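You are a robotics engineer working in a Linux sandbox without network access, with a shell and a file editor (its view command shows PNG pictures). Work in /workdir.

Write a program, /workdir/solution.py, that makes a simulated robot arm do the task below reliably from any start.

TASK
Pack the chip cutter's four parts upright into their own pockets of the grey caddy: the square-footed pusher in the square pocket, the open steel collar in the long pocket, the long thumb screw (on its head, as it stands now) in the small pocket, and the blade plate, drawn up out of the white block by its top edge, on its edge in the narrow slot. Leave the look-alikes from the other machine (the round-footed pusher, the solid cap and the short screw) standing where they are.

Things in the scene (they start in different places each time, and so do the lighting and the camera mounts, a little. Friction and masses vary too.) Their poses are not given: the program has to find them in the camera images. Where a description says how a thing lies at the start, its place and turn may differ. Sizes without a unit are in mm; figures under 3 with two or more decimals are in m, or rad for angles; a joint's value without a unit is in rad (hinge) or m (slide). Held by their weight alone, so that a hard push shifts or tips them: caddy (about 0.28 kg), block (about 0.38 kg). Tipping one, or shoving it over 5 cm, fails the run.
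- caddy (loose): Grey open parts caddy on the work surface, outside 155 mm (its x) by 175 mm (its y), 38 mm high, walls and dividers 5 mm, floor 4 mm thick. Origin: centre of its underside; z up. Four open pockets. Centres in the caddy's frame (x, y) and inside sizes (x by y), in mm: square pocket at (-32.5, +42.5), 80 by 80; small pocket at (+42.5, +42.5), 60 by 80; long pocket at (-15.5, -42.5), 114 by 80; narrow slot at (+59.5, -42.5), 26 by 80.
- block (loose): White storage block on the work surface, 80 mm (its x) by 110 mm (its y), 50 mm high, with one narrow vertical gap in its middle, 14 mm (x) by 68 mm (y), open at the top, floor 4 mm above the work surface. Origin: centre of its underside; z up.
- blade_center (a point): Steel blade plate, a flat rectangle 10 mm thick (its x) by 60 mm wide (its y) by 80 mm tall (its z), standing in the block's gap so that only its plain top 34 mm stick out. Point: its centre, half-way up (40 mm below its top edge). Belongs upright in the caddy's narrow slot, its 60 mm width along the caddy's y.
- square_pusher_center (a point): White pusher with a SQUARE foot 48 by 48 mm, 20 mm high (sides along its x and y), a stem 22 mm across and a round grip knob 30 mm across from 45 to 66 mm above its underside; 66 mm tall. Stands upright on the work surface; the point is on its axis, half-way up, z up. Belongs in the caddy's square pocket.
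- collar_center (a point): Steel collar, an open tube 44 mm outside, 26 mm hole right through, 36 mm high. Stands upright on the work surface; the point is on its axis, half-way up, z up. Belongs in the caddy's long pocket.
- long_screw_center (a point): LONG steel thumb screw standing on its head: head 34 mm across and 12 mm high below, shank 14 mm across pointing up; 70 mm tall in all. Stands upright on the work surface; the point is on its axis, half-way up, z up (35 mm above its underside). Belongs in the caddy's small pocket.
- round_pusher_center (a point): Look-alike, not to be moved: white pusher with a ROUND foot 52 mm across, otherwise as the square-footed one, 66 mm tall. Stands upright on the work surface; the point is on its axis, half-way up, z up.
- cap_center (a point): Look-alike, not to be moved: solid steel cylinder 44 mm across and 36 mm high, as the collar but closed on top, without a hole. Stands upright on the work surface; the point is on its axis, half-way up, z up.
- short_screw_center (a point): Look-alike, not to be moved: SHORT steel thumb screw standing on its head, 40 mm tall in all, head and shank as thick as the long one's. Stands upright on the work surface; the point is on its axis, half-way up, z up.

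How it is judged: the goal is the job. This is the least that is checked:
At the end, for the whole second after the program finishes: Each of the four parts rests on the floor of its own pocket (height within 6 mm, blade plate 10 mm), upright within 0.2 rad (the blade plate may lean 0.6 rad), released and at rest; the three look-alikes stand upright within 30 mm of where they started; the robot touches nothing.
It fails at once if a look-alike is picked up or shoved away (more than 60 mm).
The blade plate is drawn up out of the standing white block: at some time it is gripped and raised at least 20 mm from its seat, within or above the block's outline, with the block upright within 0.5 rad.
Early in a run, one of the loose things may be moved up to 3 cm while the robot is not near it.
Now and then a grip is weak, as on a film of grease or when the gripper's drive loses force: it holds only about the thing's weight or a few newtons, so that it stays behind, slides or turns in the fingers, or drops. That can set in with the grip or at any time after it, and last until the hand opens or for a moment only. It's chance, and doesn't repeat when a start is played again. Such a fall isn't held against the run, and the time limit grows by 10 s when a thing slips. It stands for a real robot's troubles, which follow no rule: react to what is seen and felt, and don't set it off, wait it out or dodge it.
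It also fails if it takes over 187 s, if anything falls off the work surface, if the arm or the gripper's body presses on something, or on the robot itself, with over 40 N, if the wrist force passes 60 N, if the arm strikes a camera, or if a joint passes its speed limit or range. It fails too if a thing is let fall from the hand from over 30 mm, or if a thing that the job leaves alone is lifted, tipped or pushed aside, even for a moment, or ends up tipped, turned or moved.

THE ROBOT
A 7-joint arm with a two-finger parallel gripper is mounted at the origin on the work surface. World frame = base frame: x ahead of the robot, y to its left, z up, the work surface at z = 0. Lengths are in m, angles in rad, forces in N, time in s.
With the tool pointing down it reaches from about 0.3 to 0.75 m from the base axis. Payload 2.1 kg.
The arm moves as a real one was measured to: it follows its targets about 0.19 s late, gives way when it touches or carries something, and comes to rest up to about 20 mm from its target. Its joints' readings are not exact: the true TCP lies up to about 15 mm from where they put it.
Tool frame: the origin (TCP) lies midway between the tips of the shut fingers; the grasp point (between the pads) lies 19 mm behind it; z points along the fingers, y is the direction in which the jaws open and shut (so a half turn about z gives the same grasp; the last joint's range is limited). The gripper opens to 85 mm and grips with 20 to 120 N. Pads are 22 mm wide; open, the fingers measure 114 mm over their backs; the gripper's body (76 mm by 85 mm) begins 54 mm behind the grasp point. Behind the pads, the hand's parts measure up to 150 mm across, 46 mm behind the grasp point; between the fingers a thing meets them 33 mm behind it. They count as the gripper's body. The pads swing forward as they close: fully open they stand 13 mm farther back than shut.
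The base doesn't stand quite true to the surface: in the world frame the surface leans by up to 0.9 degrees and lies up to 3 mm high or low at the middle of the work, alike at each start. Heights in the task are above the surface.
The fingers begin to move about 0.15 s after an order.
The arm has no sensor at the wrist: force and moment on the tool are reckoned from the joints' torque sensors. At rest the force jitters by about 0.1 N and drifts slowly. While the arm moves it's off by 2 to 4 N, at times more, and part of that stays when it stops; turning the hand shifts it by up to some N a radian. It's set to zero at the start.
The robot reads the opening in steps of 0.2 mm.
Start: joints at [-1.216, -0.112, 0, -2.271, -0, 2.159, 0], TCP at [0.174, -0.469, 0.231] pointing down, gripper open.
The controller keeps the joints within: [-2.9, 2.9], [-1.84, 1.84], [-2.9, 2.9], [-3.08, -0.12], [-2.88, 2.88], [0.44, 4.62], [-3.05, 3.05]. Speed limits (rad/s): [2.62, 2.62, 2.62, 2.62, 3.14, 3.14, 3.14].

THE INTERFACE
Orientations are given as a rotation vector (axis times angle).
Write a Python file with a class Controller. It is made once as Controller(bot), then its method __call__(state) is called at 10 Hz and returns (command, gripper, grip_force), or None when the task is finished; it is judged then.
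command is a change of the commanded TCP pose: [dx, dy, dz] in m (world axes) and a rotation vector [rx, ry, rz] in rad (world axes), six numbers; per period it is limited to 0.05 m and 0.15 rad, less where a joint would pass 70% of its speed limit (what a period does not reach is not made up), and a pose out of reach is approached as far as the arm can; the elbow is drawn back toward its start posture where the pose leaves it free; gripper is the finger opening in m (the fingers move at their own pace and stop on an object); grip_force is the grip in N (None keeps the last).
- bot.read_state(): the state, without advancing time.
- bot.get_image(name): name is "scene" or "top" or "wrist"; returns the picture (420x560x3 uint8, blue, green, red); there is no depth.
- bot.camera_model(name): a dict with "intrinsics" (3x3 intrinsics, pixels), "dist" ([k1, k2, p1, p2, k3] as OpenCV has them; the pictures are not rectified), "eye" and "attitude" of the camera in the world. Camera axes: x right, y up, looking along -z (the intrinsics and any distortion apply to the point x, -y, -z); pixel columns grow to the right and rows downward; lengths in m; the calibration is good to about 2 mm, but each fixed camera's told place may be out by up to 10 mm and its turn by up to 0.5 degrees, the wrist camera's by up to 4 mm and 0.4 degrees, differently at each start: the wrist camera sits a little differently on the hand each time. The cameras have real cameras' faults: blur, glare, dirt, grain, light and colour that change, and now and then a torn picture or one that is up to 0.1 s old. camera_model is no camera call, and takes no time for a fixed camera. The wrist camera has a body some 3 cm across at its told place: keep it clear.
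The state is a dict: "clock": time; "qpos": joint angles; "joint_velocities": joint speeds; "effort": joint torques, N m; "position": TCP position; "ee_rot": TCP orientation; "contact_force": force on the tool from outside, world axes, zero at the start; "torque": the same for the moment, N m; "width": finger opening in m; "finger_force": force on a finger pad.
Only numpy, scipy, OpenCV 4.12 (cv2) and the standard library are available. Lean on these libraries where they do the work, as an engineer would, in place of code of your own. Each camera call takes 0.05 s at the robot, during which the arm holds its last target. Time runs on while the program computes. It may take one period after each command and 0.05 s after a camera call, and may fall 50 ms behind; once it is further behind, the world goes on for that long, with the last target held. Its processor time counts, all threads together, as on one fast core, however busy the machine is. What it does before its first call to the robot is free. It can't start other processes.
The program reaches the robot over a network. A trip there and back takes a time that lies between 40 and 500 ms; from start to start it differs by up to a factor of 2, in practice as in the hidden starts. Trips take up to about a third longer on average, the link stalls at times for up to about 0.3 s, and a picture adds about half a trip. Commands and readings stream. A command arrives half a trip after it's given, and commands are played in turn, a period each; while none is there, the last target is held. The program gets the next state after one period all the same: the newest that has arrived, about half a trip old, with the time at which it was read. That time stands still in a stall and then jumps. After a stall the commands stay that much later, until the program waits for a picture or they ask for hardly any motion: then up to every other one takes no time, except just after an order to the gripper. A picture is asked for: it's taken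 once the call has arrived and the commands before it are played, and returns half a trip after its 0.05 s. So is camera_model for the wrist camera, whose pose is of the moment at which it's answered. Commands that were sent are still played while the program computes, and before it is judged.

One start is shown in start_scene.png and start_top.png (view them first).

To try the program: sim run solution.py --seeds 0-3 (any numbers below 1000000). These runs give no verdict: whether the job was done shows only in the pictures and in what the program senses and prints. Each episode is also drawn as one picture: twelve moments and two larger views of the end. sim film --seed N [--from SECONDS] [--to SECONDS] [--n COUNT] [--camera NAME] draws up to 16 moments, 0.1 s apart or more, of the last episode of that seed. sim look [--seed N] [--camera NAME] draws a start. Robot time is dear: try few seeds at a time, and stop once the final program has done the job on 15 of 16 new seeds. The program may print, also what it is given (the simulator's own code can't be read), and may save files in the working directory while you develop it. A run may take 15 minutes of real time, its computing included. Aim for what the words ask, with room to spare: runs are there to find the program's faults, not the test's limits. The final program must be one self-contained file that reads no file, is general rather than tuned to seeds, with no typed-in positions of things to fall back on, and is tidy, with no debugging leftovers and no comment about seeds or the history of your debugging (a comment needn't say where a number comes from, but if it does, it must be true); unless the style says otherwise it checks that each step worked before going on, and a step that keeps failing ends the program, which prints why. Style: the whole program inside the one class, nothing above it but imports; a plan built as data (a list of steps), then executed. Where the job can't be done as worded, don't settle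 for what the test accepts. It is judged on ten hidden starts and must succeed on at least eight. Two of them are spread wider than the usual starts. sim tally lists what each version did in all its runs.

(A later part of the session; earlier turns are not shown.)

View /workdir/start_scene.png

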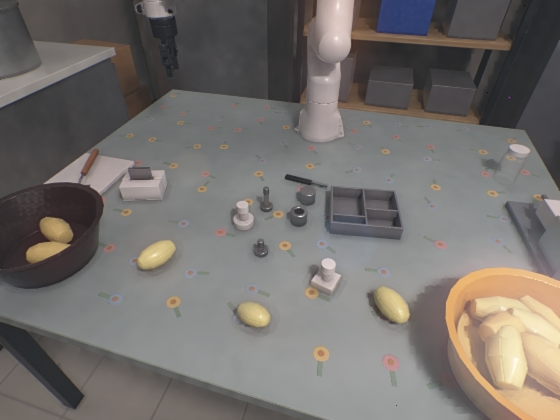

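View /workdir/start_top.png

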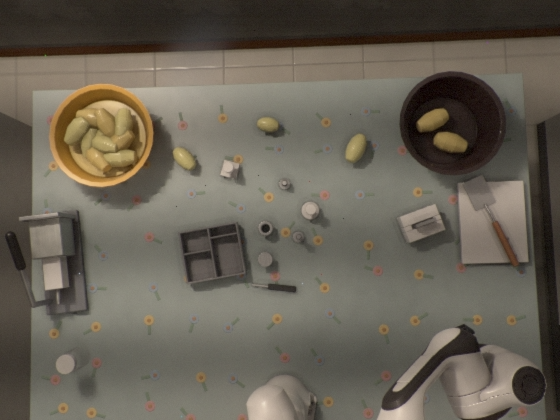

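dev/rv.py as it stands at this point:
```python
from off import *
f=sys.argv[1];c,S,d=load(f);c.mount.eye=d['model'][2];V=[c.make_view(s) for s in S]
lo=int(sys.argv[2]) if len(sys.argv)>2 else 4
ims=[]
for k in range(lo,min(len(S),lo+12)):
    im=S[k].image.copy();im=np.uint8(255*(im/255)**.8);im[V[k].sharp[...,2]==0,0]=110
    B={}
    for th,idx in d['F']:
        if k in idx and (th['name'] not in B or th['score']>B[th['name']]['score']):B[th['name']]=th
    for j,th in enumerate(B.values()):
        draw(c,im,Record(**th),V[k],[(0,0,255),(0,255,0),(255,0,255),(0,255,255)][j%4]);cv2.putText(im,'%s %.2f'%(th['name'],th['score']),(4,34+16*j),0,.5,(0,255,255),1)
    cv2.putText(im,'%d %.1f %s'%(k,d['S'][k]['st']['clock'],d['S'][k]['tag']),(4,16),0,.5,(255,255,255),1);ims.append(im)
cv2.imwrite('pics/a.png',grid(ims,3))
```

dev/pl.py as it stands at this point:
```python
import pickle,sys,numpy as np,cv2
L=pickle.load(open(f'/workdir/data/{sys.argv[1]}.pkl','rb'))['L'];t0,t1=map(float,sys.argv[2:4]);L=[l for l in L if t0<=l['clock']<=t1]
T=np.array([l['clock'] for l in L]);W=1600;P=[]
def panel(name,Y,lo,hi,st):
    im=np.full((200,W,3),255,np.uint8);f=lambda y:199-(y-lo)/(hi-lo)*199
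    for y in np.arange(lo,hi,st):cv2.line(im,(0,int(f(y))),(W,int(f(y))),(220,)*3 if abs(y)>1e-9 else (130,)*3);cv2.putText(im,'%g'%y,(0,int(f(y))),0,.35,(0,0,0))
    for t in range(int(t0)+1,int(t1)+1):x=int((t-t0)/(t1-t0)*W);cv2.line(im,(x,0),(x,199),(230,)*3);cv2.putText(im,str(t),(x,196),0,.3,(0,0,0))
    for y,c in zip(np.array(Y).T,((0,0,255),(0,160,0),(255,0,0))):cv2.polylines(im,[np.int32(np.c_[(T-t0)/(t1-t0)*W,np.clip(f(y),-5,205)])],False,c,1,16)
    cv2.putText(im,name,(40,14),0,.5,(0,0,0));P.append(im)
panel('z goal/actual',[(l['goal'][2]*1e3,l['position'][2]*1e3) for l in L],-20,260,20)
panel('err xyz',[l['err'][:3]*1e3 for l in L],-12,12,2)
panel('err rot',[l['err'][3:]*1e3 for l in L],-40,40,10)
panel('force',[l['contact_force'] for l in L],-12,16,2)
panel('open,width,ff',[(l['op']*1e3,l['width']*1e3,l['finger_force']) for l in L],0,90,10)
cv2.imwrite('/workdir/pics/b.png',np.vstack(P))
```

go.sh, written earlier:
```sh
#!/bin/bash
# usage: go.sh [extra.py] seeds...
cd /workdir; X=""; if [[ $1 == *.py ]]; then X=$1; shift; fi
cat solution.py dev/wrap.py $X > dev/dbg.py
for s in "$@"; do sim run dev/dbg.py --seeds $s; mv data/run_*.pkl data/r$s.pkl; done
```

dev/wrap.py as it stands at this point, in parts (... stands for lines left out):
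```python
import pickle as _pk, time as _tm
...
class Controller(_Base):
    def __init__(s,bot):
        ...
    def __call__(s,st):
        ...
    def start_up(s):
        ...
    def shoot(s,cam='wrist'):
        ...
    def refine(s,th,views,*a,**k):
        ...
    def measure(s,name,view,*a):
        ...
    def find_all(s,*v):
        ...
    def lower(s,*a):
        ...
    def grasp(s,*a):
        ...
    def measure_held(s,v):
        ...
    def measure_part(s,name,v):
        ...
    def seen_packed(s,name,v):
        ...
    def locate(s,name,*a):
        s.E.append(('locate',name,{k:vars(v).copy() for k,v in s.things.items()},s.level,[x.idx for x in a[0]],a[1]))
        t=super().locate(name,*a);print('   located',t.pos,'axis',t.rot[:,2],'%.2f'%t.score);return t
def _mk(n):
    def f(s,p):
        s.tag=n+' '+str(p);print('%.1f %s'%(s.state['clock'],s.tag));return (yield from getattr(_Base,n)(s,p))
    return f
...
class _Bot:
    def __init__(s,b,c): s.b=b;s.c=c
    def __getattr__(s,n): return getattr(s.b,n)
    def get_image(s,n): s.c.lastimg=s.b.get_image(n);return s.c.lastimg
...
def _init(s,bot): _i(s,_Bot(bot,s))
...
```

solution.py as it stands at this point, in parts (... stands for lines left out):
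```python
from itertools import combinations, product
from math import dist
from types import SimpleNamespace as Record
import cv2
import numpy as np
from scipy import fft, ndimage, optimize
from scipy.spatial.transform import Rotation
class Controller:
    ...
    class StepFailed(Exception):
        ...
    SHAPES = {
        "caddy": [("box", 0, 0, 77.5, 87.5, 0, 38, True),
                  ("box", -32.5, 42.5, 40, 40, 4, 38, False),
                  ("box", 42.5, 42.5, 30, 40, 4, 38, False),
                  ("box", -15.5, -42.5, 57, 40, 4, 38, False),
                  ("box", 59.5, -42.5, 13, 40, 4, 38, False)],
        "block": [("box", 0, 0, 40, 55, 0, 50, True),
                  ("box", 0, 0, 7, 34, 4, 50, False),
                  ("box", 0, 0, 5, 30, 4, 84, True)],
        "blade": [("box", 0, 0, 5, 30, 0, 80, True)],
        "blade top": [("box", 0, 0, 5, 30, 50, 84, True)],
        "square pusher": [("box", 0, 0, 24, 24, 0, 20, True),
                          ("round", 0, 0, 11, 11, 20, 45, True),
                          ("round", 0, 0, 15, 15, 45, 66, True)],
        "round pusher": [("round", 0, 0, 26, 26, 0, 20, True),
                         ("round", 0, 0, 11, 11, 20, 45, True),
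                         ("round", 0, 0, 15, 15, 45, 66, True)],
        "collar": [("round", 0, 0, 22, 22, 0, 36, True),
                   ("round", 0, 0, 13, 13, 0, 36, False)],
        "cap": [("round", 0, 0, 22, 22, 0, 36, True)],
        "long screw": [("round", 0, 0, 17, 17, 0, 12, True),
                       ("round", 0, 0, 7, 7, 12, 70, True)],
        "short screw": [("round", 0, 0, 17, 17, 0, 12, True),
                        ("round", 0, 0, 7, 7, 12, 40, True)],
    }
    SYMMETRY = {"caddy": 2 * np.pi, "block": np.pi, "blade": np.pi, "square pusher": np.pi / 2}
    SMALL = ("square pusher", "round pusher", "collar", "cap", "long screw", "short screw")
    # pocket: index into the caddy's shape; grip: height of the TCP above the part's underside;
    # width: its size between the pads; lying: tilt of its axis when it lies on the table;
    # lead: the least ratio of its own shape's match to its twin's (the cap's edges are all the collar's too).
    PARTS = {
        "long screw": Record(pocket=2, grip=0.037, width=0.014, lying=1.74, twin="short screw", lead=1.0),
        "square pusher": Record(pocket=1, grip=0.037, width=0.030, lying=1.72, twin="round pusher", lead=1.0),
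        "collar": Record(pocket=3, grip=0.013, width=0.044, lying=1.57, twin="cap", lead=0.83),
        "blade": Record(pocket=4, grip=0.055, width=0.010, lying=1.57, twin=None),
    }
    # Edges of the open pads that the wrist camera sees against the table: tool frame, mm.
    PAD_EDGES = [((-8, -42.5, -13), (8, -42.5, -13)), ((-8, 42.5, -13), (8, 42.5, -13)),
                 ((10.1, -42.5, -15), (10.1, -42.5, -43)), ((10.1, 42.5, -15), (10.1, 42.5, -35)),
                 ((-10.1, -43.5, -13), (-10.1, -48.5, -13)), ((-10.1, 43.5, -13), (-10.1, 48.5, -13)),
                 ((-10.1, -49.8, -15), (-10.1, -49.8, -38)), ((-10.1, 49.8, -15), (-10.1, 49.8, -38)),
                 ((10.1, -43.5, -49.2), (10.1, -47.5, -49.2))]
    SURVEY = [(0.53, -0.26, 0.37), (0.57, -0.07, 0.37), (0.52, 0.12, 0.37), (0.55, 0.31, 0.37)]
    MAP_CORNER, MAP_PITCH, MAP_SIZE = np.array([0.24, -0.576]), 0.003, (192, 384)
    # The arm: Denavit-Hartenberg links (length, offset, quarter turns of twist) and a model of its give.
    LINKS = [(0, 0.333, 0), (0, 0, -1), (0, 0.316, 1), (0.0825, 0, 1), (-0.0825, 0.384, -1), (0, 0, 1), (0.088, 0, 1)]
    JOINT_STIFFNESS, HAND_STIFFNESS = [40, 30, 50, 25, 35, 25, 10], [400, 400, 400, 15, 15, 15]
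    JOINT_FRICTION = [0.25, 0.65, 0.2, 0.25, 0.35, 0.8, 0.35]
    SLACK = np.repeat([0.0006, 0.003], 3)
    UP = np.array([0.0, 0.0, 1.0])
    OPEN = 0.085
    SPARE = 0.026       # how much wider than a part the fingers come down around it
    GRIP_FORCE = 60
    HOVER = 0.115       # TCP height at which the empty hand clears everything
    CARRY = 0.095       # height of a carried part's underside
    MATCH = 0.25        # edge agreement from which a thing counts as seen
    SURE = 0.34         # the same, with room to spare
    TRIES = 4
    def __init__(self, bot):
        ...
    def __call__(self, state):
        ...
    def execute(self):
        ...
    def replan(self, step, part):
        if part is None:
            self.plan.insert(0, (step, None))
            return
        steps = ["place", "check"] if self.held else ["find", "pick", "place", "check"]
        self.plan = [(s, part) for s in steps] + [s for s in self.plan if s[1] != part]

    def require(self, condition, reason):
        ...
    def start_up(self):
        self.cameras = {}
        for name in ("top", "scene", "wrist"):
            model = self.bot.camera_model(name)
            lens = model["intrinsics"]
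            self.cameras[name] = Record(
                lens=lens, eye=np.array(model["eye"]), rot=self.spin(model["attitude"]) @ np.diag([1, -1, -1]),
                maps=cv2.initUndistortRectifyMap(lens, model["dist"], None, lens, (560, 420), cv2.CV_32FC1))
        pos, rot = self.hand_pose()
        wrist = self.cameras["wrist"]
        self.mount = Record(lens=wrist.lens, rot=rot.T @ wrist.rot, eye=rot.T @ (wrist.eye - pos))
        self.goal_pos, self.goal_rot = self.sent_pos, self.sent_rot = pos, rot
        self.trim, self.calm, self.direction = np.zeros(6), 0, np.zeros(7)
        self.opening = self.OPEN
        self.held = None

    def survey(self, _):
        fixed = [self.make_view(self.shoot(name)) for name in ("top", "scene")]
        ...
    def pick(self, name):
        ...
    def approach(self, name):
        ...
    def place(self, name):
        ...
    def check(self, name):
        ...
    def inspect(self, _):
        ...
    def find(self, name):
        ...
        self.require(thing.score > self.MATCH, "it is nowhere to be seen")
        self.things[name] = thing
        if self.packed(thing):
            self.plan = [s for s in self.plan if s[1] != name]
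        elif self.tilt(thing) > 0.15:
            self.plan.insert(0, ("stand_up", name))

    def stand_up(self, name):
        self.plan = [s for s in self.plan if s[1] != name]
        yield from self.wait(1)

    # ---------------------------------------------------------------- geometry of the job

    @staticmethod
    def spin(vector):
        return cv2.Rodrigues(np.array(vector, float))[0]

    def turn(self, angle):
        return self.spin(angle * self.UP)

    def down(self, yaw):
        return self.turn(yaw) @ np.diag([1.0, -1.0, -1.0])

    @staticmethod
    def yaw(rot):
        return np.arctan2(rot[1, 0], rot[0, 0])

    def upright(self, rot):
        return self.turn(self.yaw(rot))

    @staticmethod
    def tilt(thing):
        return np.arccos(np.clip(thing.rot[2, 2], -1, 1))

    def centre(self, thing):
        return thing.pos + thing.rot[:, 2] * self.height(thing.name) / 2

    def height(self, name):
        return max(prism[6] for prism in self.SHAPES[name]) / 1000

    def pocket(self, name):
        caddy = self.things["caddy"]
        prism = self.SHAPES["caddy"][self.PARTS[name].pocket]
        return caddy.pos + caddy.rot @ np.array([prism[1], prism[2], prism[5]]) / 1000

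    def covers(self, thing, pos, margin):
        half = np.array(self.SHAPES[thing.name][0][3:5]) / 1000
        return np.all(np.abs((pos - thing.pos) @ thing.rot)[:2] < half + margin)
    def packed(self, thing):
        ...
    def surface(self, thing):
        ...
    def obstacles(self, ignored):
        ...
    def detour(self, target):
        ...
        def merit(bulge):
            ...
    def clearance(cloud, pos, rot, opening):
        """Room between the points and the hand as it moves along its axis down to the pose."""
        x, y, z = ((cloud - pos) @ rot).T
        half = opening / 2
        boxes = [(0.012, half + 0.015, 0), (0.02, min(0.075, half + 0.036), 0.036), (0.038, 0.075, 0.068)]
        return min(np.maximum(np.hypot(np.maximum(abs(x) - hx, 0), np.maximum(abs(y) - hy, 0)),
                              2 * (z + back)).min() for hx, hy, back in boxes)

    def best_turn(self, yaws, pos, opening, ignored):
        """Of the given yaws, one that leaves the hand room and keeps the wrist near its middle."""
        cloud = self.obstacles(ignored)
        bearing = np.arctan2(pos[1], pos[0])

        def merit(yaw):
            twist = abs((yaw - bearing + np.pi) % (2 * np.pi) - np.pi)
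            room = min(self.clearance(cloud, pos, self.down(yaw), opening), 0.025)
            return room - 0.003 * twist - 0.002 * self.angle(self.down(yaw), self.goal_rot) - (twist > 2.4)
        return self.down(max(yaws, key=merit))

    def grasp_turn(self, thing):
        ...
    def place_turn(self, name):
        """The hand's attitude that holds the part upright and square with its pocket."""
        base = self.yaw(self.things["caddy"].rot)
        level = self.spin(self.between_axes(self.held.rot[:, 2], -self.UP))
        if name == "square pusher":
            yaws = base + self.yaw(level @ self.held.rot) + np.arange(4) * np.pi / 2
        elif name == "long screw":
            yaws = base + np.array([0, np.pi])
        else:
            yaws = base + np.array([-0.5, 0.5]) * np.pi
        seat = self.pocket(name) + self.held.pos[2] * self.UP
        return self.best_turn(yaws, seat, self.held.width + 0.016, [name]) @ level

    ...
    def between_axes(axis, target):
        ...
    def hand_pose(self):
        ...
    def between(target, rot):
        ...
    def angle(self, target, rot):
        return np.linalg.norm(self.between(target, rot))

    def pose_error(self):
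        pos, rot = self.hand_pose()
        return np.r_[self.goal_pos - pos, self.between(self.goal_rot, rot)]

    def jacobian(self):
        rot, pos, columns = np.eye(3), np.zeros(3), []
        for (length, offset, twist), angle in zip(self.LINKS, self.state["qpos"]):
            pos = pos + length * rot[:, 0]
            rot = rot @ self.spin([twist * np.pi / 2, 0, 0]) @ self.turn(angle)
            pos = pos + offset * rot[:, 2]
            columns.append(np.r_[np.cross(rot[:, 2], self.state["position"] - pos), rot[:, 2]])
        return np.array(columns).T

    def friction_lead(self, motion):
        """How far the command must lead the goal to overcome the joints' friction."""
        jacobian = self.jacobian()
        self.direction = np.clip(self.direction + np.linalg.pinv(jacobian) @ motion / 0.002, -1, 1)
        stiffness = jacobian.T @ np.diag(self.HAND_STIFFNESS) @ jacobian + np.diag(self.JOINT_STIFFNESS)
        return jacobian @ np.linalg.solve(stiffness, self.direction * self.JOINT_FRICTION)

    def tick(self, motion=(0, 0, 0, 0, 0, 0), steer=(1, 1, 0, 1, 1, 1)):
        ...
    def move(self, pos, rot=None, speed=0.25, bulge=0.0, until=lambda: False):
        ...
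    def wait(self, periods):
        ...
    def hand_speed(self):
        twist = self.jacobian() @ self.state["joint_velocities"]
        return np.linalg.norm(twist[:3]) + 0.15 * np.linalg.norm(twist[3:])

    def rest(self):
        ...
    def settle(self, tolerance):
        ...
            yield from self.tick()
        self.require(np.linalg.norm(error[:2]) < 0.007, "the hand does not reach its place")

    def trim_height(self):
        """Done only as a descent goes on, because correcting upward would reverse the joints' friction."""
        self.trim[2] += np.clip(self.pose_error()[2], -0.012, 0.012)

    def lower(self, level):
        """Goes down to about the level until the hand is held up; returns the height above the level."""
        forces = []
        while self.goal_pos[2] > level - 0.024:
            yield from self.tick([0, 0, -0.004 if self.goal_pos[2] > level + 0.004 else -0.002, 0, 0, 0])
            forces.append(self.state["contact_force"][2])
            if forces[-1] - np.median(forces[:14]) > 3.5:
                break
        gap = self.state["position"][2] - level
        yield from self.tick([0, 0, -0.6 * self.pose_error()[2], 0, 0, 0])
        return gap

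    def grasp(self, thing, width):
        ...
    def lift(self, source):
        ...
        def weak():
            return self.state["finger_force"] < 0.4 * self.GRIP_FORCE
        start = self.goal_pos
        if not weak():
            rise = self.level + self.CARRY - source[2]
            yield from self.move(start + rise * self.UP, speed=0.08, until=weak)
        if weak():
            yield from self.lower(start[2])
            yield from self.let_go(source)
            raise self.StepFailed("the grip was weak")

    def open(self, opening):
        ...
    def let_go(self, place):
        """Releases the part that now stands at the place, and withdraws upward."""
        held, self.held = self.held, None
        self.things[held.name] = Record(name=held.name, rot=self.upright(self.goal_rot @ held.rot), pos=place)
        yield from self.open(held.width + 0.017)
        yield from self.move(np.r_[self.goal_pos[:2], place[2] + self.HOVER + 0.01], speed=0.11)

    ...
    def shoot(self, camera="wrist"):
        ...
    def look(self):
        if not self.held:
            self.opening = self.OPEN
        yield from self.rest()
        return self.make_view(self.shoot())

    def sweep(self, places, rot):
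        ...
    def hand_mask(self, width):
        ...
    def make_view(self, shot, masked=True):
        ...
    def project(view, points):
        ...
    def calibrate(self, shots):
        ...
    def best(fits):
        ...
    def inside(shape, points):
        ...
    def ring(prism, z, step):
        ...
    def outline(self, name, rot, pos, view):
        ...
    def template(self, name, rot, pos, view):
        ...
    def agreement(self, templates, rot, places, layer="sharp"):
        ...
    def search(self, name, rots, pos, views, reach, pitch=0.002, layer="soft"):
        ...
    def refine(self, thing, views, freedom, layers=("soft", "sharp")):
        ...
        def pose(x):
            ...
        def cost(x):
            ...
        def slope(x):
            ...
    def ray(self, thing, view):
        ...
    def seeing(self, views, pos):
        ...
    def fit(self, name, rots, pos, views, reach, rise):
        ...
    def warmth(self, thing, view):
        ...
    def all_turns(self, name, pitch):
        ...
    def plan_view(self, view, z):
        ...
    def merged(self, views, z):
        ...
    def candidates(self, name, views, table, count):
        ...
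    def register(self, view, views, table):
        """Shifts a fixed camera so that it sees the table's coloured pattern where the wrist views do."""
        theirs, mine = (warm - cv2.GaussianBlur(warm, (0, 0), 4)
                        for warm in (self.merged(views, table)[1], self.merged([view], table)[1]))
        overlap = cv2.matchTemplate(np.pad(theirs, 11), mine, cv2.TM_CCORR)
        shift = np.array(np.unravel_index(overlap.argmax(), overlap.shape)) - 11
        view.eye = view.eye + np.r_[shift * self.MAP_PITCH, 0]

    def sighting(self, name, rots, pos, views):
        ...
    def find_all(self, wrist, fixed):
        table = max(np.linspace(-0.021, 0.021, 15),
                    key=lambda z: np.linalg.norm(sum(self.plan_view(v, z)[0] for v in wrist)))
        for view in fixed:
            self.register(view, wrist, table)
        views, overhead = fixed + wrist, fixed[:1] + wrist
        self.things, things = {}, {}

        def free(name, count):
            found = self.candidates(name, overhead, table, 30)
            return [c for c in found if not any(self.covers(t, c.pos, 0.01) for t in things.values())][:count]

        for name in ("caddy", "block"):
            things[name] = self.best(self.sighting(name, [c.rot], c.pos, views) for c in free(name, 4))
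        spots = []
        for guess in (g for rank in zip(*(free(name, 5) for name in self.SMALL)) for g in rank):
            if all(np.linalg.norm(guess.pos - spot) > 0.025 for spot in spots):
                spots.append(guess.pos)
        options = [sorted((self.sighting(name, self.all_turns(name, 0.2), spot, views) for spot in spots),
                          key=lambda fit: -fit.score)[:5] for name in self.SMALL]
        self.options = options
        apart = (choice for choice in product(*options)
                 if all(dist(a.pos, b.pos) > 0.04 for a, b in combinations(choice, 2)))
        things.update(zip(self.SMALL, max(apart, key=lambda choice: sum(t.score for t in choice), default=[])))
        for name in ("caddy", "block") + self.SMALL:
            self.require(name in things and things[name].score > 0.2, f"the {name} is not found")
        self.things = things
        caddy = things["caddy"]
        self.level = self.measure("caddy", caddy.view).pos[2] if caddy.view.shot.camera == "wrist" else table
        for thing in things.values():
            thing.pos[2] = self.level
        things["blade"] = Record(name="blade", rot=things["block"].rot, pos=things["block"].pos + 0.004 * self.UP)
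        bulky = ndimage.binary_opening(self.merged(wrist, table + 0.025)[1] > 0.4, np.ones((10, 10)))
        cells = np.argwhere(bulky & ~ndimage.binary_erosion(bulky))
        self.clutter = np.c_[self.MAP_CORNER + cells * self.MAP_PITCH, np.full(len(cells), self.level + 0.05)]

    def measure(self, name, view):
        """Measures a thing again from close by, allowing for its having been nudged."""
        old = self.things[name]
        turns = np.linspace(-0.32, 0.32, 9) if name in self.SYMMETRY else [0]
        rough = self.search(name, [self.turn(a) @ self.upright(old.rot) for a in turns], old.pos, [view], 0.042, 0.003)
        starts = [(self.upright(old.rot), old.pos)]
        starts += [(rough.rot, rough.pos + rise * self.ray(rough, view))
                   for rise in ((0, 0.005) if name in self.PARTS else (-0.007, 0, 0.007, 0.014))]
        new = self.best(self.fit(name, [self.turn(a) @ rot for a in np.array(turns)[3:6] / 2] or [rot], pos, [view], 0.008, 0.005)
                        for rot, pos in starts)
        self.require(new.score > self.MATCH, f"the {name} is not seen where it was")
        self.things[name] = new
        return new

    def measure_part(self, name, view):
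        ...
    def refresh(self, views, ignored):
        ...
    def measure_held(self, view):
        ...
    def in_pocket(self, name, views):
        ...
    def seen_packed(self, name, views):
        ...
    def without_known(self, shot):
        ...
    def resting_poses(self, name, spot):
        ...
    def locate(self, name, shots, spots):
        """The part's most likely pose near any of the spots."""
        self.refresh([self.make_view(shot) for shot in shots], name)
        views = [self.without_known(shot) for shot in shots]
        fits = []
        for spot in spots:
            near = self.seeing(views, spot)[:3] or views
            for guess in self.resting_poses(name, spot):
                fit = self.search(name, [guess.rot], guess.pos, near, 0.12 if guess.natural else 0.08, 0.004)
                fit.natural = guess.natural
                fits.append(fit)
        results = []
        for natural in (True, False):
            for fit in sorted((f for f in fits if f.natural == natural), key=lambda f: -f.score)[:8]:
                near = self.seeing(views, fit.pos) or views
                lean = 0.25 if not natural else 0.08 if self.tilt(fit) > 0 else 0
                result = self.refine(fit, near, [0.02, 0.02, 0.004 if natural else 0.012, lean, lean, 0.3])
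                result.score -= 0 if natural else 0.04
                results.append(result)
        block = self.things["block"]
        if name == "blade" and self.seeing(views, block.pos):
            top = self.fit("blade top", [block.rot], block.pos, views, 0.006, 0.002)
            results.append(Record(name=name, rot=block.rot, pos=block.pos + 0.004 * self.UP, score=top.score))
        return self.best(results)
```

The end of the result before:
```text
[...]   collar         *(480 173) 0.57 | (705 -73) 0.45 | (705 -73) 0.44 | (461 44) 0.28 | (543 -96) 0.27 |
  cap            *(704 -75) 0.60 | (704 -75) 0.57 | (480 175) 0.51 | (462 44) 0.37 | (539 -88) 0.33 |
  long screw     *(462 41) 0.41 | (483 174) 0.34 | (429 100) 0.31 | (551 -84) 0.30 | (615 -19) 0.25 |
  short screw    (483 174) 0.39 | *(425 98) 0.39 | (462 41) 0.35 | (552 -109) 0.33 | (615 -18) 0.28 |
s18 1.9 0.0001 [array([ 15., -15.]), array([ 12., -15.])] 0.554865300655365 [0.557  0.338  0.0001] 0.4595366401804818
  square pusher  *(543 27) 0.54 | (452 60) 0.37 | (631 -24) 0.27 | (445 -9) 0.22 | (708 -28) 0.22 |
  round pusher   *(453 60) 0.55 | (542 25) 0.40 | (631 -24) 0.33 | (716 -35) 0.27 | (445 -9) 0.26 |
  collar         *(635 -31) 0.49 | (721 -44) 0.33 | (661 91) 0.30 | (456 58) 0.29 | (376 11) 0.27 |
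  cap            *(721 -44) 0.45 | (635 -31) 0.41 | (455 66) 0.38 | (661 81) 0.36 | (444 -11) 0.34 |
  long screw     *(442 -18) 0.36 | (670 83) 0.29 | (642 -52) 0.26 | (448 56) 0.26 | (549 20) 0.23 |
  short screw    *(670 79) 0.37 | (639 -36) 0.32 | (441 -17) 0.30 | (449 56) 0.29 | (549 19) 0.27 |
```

```bash
cd /workdir; python3 - <<'E'
s=open('solution.py').read()
def rep(a,b,new):
    global s
    i=s.index(a);j=s.index(b,i) if b else len(s);s=s[:i]+new+s[j:]
s=s.replace("np.pad(theirs, 11)","np.pad(theirs, 16)").replace("overlap.shape)) - 11","overlap.shape)) - 16")
s=s.replace('''self.level = self.measure("caddy", caddy.view).pos[2] if caddy.view.shot.camera == "wrist" else table''','''self.level = table
        if caddy.view.shot.camera == "wrist":
            self.level = (table + self.measure("caddy", caddy.view).pos[2]) / 2''')
s=s.replace("((0, 0.005) if name in self.PARTS else (-0.007, 0, 0.007, 0.014))","((-0.005, 0, 0.005) if name in self.PARTS else (-0.012, -0.004, 0.004, 0.012))")
rep("    def stand_up(","    # ---------------------------------------------------------------- geometry",'''    def stand_up(self, name):
        """Takes a fallen part with the hand tilted one way and sets it on the table tilted the other way."""
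        way = self.righting(self.things[name])
        grasp, rot, width = self.side_grasp(self.things[name], way)
        yield from self.move(grasp + 0.13 * self.UP, self.down(self.yaw(rot)))
        yield from self.move(grasp + 0.1 * self.UP - 0.02 * rot[:, 2], rot)
        view = yield from self.look()
        old = self.things[name]
        thing = self.refine(self.search(name, [old.rot], old.pos, [view], 0.012), [view], [0.01, 0.01, 0.003, 0, 0, 0.1])
        self.require(thing.score > self.MATCH, "it is not seen where it lay")
        grasp, rot, width = self.side_grasp(thing, way)
        self.opening = min(width + self.SPARE, self.OPEN)
        yield from self.move(grasp + 0.1 * self.UP, rot)
        yield from self.move(grasp + 0.05 * self.UP, speed=0.1)
        yield from self.settle(0.003)
        self.trim_height()
        yield from self.lower(grasp[2], 0.024 if grasp[2] < self.level + 0.016 else 0.001)
        yield from self.tick([0, 0, self.setback(self.opening) - self.setback(width), 0, 0, 0])
        yield from self.settle(0.004)
        yield from self.grasp(thing, width)
        yield from self.move(np.r_[grasp[:2], self.level + 0.14], speed=0.08)
        yield from self.move(way.spot + 0.15 * self.UP, self.down(way.yaw), speed=0.2)
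        rot = self.level_turn(way.yaw)
        yield from self.move(way.spot - rot @ self.held.pos + 0.075 * self.UP, rot)
        view = yield from self.look()
        self.measure_held(view)
        rot = self.level_turn(way.yaw)
        seat = way.spot - rot @ self.held.pos
        yield from self.move(seat + 0.03 * self.UP, rot, speed=0.08)
        yield from self.settle(0.003)
        self.trim_height()
        yield from self.lower(seat[2])
        yield from self.let_go(way.spot)
        yield from self.move(way.spot + 0.15 * self.UP, self.down(way.yaw))

''')
rep("    @staticmethod\n    def clearance","    def best_turn(",'''    def setback(self, opening):
        """How far the finger tips stand behind the TCP."""
        return 0.013 * (opening / self.OPEN) ** 3

    def clearance(self, cloud, pos, rot, opening):
        """Room between the hand and both the points and the table, as it moves along its axis to the pose."""
        x, y, z = ((cloud - pos) @ rot).T
        half = opening / 2
        # Fingers, links, body, camera, wrist: (centre x, half x, half y, distance behind the TCP).
        boxes = [(0, 0.012, half + 0.015, 0), (0, 0.02, min(0.075, half + 0.036), 0.036), (0, 0.038, 0.075, 0.068),
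                 (-0.074, 0.02, 0.045, 0.122), (0, 0.065, 0.065, 0.16)]
        rooms = [np.maximum(np.hypot(np.maximum(abs(x - cx) - hx, 0), np.maximum(abs(y) - hy, 0)), 2 * (z + back)).min()
                 for cx, hx, hy, back in boxes]
        heights = [pos[2] + rot[2] @ [cx, 0, -back] - abs(rot[2, 0]) * hx - self.level for cx, hx, _, back in boxes[1:]]
        return min(rooms + heights)

    def side_grasp(self, thing, way):
        """TCP, attitude and width for gripping a fallen part with the hand leaning toward the part's top."""
        part, axis = self.PARTS[thing.name], thing.rot[:, 2]
        yaw, width = np.arctan2(axis[1], axis[0]), part.width
        if thing.name == "blade":
            flat = abs(thing.rot[2, 0]) > abs(thing.rot[2, 1])
            width = 0.06 if flat else width
        rot = self.turn(yaw) @ self.spin([0, way.lean, 0]) @ self.down(way.flip)
        pos = thing.pos + part.hold * axis + 0.013 * rot[:, 2]
        lowest = self.level + 0.002 + 0.011 * np.sin(way.lean)
        return pos - rot[:, 2] * max(0, lowest - pos[2]) / np.cos(way.lean), rot, width

    def righting(self, thing):
        """The roomiest way within the arm's range to grip a fallen part and to set it upright somewhere."""
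        cloud, tilt = self.obstacles([thing.name]), self.tilt(thing)
        spots = [np.array([x, y, self.level]) for x in np.linspace(0.46, 0.64, 5) for y in np.linspace(-0.28, 0.28, 13)]
        spots = sorted(spots, key=lambda p: 0.02 * dist(p, thing.pos) - min(np.linalg.norm((cloud - p)[:, :2], axis=1).min(), 0.08))
        ways = []
        for lean, flip in product(np.arange(max(0, tilt - 1.2), min(tilt, 0.86), 0.12), (0, np.pi)):
            pos, rot, width = self.side_grasp(thing, Record(lean=lean, flip=flip))
            room = self.clearance(cloud, pos, rot, width + self.SPARE)
            for spot, twist in product(spots[:8], (-1.9, -1.4, -0.9, 0.9, 1.4, 1.9)):
                yaw = np.arctan2(spot[1], spot[0]) + twist
                end_rot = self.down(yaw) @ self.spin(self.between_axes(thing.rot[:, 2] @ rot, -self.UP))
                end = spot - end_rot @ ((thing.pos - pos) @ rot)
                end_room = self.clearance(cloud, end, end_rot, width + 0.017)
                merit = min(room, 0.015) + min(end_room, 0.02) - 0.01 * abs(lean - 0.42 * tilt)
                route = [(pos + 0.13 * self.UP, self.down(self.yaw(rot))), (pos, rot),
                         (spot + 0.15 * self.UP, self.down(yaw)), (end, end_rot)]
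                if room > 0 and end_room > 0.008:
                    ways.append(Record(lean=lean, flip=flip, spot=spot, yaw=yaw, merit=merit, route=route))
        stuck = set()
        for way in sorted(ways, key=lambda w: -w.merit):
            if (way.lean, way.flip) not in stuck:
                legs = self.reachable(way.route)
                if legs == len(way.route):
                    return way
                if legs < 2:
                    stuck.add((way.lean, way.flip))
        raise self.StepFailed("it lies where the hand cannot get at it")

    def level_turn(self, yaw):
        """The hand's attitude at this yaw that holds its part upright."""
        axis = self.held.rot[:, 2] * [1, 0, 1]
        return self.down(yaw) @ self.spin(self.between_axes(axis, -self.UP))

''')
rep("        level = self.spin(self.between_axes","        if name == \"square pusher\"","")
s=s.replace("yaws = base + self.yaw(level @ self.held.rot) +","yaws = base - self.yaw(self.level_turn(0) @ self.held.rot) +")
s=s.replace("return self.best_turn(yaws, seat, self.held.width + 0.016, [name]) @ level","return self.level_turn(self.yaw(self.best_turn(yaws, seat, self.held.width + 0.017, [name])))")
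rep("    def jacobian(","    def friction_lead",'''    def kinematics(self, joints):
        """The TCP's position, attitude and Jacobian."""
        rot, pos, origins, axes = np.eye(3), np.zeros(3), [], []
        for (length, offset, twist), angle in zip(self.LINKS, joints):
            pos = pos + length * rot[:, 0]
            rot = rot @ self.spin([twist * np.pi / 2, 0, 0]) @ self.turn(angle)
            pos = pos + offset * rot[:, 2]
            origins.append(pos)
            axes.append(rot[:, 2])
        pos = pos + self.TOOL_LENGTH * rot[:, 2]
        return pos, rot, np.c_[np.cross(axes, pos - origins), axes].T

    def reachable(self, route):
        """How many legs of a route the arm can follow while its joints stay well within their ranges."""
        joints, start = np.array(self.state["qpos"]), (self.goal_pos, self.goal_rot)
        for legs, end in enumerate(route):
            for goal_pos, goal_rot in self.path(*start, *end, np.r_[0.1:1:10j, 1]):
                pos, rot, jacobian = self.kinematics(joints)
                inverse = np.linalg.pinv(jacobian)
                joints += inverse @ np.r_[goal_pos - pos, self.between(goal_rot, rot)]
                joints += 0.3 * (np.eye(7) - inverse @ jacobian) @ (self.posture - joints)
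                if np.any(np.abs(joints - np.mean(self.RANGES, 1)) > np.ptp(self.RANGES, axis=1) / 2 - 0.15):
                    return legs
            if dist(pos, goal_pos) > 0.005 or joints[3] > -0.8:
                return legs
            start = end
        return len(route)

''')
s=s.replace("jacobian = self.jacobian()",'jacobian = self.kinematics(self.state["qpos"])[2]').replace("self.jacobian() @",'self.kinematics(self.state["qpos"])[2] @')
s=s.replace("    JOINT_STIFFNESS, HAND","    TOOL_LENGTH = 0.2804\n    RANGES = [(-2.9, 2.9), (-1.84, 1.84), (-2.9, 2.9), (-3.08, -0.12), (-2.88, 2.88), (0.44, 4.62), (-3.05, 3.05)]\n    JOINT_STIFFNESS, HAND")
s=s.replace("        self.opening = self.OPEN\n        self.held = None\n","        self.posture = np.array(self.state[\"qpos\"])\n        self.opening = self.OPEN\n        self.held = None\n")
rep("    def move(","    def wait(",'''    def swing(self, start_pos, start_rot, pos, rot):
        """The turn about the vertical between two poses, the way round that the wrist's range allows."""
        bearing = [np.arctan2(p[1], p[0]) for p in (start_pos, pos)]
        twist = [(self.yaw(r) - b + np.pi) % (2 * np.pi) - np.pi for r, b in zip((start_rot, rot), bearing)]
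        return bearing[1] + twist[1] - bearing[0] - twist[0]

    def path(self, start_pos, start_rot, pos, rot, shares, bulge=0.0):
        swing = self.swing(start_pos, start_rot, pos, rot)
        tilt = self.between(self.turn(-swing) @ rot, start_rot)
        return [(start_pos + s * (pos - start_pos) + 4 * s * (1 - s) * bulge,
                 self.turn(s * swing) @ self.spin(s * tilt) @ start_rot) for s in shares]

    def move(self, pos, rot=None, speed=0.25, bulge=0.0, until=lambda: False):
        ends = (self.goal_pos, self.goal_rot, pos, self.goal_rot if rot is None else rot)
        distance = dist(pos, self.goal_pos) + 2 * np.linalg.norm(bulge)
        tilt = dist(ends[1][2], ends[3][2])
        duration = max(distance / speed, np.sqrt(6 * distance), abs(self.swing(*ends)) / 0.8, tilt / 0.5)
        times = np.linspace(0, 1, int(10 * duration) + 2)[1:]
        for way_pos, way_rot in self.path(*ends, times ** 2 * (3 - 2 * times), bulge):
            yield from self.tick(np.r_[way_pos - self.goal_pos, self.between(way_rot, self.goal_rot)])
            if until():
                return

''')
s=s.replace("def lower(self, level):","def lower(self, level, depth=0.024):").replace("> level - 0.024:","> level - depth:")
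s=s.replace('''                break
        gap = self.state["position"][2] - level
        yield from self.tick([0, 0, -0.6 * self.pose_error()[2], 0, 0, 0])
        return gap
''','''                yield from self.tick([0, 0, -0.6 * self.pose_error()[2], 0, 0, 0])
                break
        return self.state["position"][2] - level
''')
s=s.replace('''        yield from self.move(np.r_[self.goal_pos[:2], place[2] + self.HOVER + 0.01], speed=0.11)''','''        if abs(self.goal_rot[2, 2]) < 0.9:
            yield from self.move(self.goal_pos - 0.035 * self.goal_rot[:, 2], speed=0.06)
        yield from self.move(np.r_[self.goal_pos[:2], place[2] + self.HOVER + 0.01], speed=0.11)''')
s=s.replace("rot=self.upright(self.goal_rot @ held.rot)","rot=self.upright(self.goal_rot @ held.rot)")
for n,h in (("0.014, lying=1.74",0.054),("0.030, lying=1.72",0.056),("0.044, lying=1.57",0.022),("0.010, lying=1.57",0.06)):
    s=s.replace(n,n+", hold=%g"%h)
s=s.replace("    # lead: the least","    # hold: where along that axis it is then gripped;\n    # lead: the least")
s=s.replace('''        if self.held:
            steps''','XX')
s=s.replace('''        steps = ["place", "check"] if self.held else ["find", "pick", "place", "check"]
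''','''        steps = ["place", "check"] if self.held else ["find", "pick", "place", "check"]
        if self.put_back:
            steps, self.put_back = steps[1:], False
''').replace('''            yield from self.let_go(source)
''','''            yield from self.let_go(source)
            self.put_back = True
''').replace("        self.held = None\n\n    def survey","        self.held = None\n        self.put_back = False\n\n    def survey")
s=s.replace('''        block = self.things["block"]
        if name == "blade" and self.seeing''','''        if self.seeing(views, self.pocket(name)):
            seated = self.in_pocket(name, [self.make_view(shot) for shot in shots])
            if seated.score > self.SURE + 0.1 and self.packed(seated):
                return seated
        block = self.things["block"]
        if name == "blade" and self.seeing''')
open('solution.py','w').write(s)
w=open('dev/wrap.py').read()
w=w.replace("def _mk(n):",'''    def righting(s,t):
        w=super().righting(t);print('   way',w.lean,w.flip,w.spot,w.yaw,w.merit);return w
def _mk(n):''')
open('dev/wrap.py','w').write(w)
E
cat > dev/mkdrop.py <<'E'
import sys
open('/workdir/dev/x_drop.py','w').write('''
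_DROPS=%s
Controller._c2=Controller.__call__
def _call(s,st):
    if not hasattr(s,'cnt'): s.cnt={};s.plan=[p for p in s.plan if p[1] is None or p[1] in _DROPS]; s.plan=s.plan[:-1]
    c=s._c2(st)
    if c and s.tag.startswith('place'):
        n=s.tag[6:].split('/')[0];k=s.cnt[n]=s.cnt.get(n,0)+1
        if n in _DROPS and _DROPS[n]<=k<_DROPS[n]+3 and s.held:
            if k==_DROPS[n]:print('   DROP',s.goal_pos)
            return c[0],s.held.width+.006,c[2]
    return c
Controller.__call__=_call
'''%sys.argv[1])
E
python3 dev/mkdrop.py "{'long screw':8,'blade':14}"; dev/go.sh dev/x_drop.py 24 | cut -c1-170
```

```text
seed 24: ran (169.41 s, 9.84 s of it while the program computed)
  peaks (forces smoothed over 0.04 s; joint_speed as a share of its limit): {'wrist_N': 13.29, 'joint_speed': 0.64}
  printed:
    0.0 survey None
       measure caddy [ 0.5991 -0.2603 -0.0022] d [-1.9486  4.7071  6.8334] yaw -0.00 sc 0.66
       found caddy 0.66 block 0.44 square pusher 0.49 round pusher 0.45 collar 0.58 cap 0.59 long screw 0.43 short screw 0.39 -0.005583296297311202
    11.8 pick long screw
       measure long screw [ 0.5256  0.1557 -0.0015] d [-5.3861 -1.3041  4.1146] yaw 0.00 sc 0.62
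       fits long screw 0.62
       closed 0.0124 58.3 [ 0.0006  0.0016 -0.0006  0.0032  0.0019 -0.0017]
    21.7 place long screw
       DROP [0.4706 0.0703 0.129 ]
    23.5 s: 'place long screw' failed: it slipped out of the fingers
    23.5 find long screw
       located [0.4505 0.0457 0.0122] axis [-0.8147 -0.5572 -0.1608] 0.44
    28.5 stand_up long screw
       way 0.7723439358393336 0 [ 0.46    0.14   -0.0027] -1.6045591628562799 0.034552405172131866
       gap 0.9 mm err [-0.0041 -0.0007 -0.0089  0.0161  0.0042]
       closed 0.0115 51.6 [-0.0033 -0.0015 -0.0052 -0.0211 -0.0003  0.0153]
       held [-40.3406   0.      27.8568] [-30.4025   0.      51.9344] tilt 0.96 ['0.36', '0.32']
       gap -4.0 mm err [-0.0004  0.0004  0.0014 -0.0049 -0.0051]
    58.3 pick long screw
       measure long screw [ 0.4637  0.1623 -0.0043] d [ 3.6683 22.2547 -1.5554] yaw -1.61 sc 0.52
       fits long screw 0.51
       measure long screw [ 0.4634  0.1619 -0.0046] d [-0.2247 -0.3741 -0.806 ] yaw -1.61 sc 0.55
       fits long screw 0.55
       closed 0.0124 58.3 [ 0.0015  0.0012 -0.0009 -0.0017 -0.0018 -0.0003]
       gap -9.5 mm err [ 0.0016  0.0004 -0.0047 -0.0014 -0.0001]
    71.2 s: 'pick long screw' failed: the grip was weak
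    71.2 pick long screw
       measure long screw [ 0.4632  0.171  -0.0071] d [-0.2442  9.1422 -2.7232] yaw -1.61 sc 0.53
       fits long screw 0.53
       closed 0.0124 58.4 [ 0.0016 -0.0002 -0.0015 -0.0024 -0.0021 -0.0017]
    78.2 place long screw
       held [ 1.1287  0.     38.6959] [-2.6364  0.     28.3866] tilt 0.00 ['0.30', '0.34']
       measure caddy [ 0.5925 -0.2654 -0.0002] d [-3.8964 -2.7284 -1.8574] yaw 0.01 sc 0.63
       gap -1.1 mm err [-0.0004 -0.0004  0.0017  0.003   0.0115]
    87.9 check long screw
       packed long screw True 0.68 [ 1.5521 -0.5923 -1.3563] tilt 0.00
    89.3 pick blade
       measure block [0.5871 0.3689 0.0058] d [-6.8588 -1.1089 11.3712] yaw 2.63 sc 0.52
       fits block 0.52
       closed 0.009 58.6 [ 0.0008  0.0017  0.0007  0.0015  0.0004 -0.0043]
    98.3 place blade
       DROP [0.6339 0.0846 0.1464]
    100.6 s: 'place blade' failed: it slipped out of the fingers
    100.6 find blade
       located [0.6458 0.0961 0.0017] axis [ 0.9981 -0.061   0.0097] 0.55
    106.0 stand_up blade
    106.0 s: 'stand_up blade' failed: it lies where the hand cannot get at it
    106.0 find blade
       located [0.7252 0.0906 0.0022] axis [-0.9969  0.0785  0.0087] 0.62
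    112.8 stand_up blade
       way 0.48213335094117593 0 [ 0.64    0.14   -0.0063] -0.6846423003022619 0.033260373435458825
       gap -1.4 mm err [-0.0007 -0.001  -0.0044  0.0015  0.0012]
       closed 0.0583 58.1 [-0.0007 -0.      0.0022  0.0126 -0.0017 -0.0141]
       held [-51.4549  -0.      30.8013] [-54.2677   0.      23.7465] tilt 1.08 ['0.57', '0.57']
       gap 8.3 mm err [-0.0016 -0.0005 -0.0032  0.002  -0.0065]
    147.5 pick blade
       measure blade [ 0.6492  0.1361 -0.0047] d [ 9.1929 -3.8688  1.6018] yaw -0.67 sc 0.48
       fits blade 0.48
       closed 0.0093 56.1 [ 0.0003 -0.0008 -0.0012 -0.0003 -0.0004 -0.0036]
    156.1 place blade
       held [-0.2679 -0.     56.1844] [ 1.1705  0.     46.5214] tilt 0.04 ['0.31', '0.43']
       measure caddy [ 0.5924 -0.2659 -0.0025] d [-3.0871 -3.3037 -3.3773] yaw 0.01 sc 0.51
       gap 2.5 mm err [ 0.0026 -0.      0.0048  0.0017 -0.002 ]
    166.3 check blade
       packed blade True 0.47 [-0.828  -1.5833 -2.4576] tilt 0.02
    All four parts are packed.
seed 24 drawn, picture: /workdir/pics/film_20_24.png
1 run
```

```bash
cd /workdir; python3 dev/rv.py r24 5; sim film --seed 24 --from 32 --to 60 --n 16 --camera scene; python3 dev/pl.py r24 28 60
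```

View /workdir/pics/a.png

View /workdir/pics/b.png

```text
picture: /workdir/pics/part_0_24.png
```

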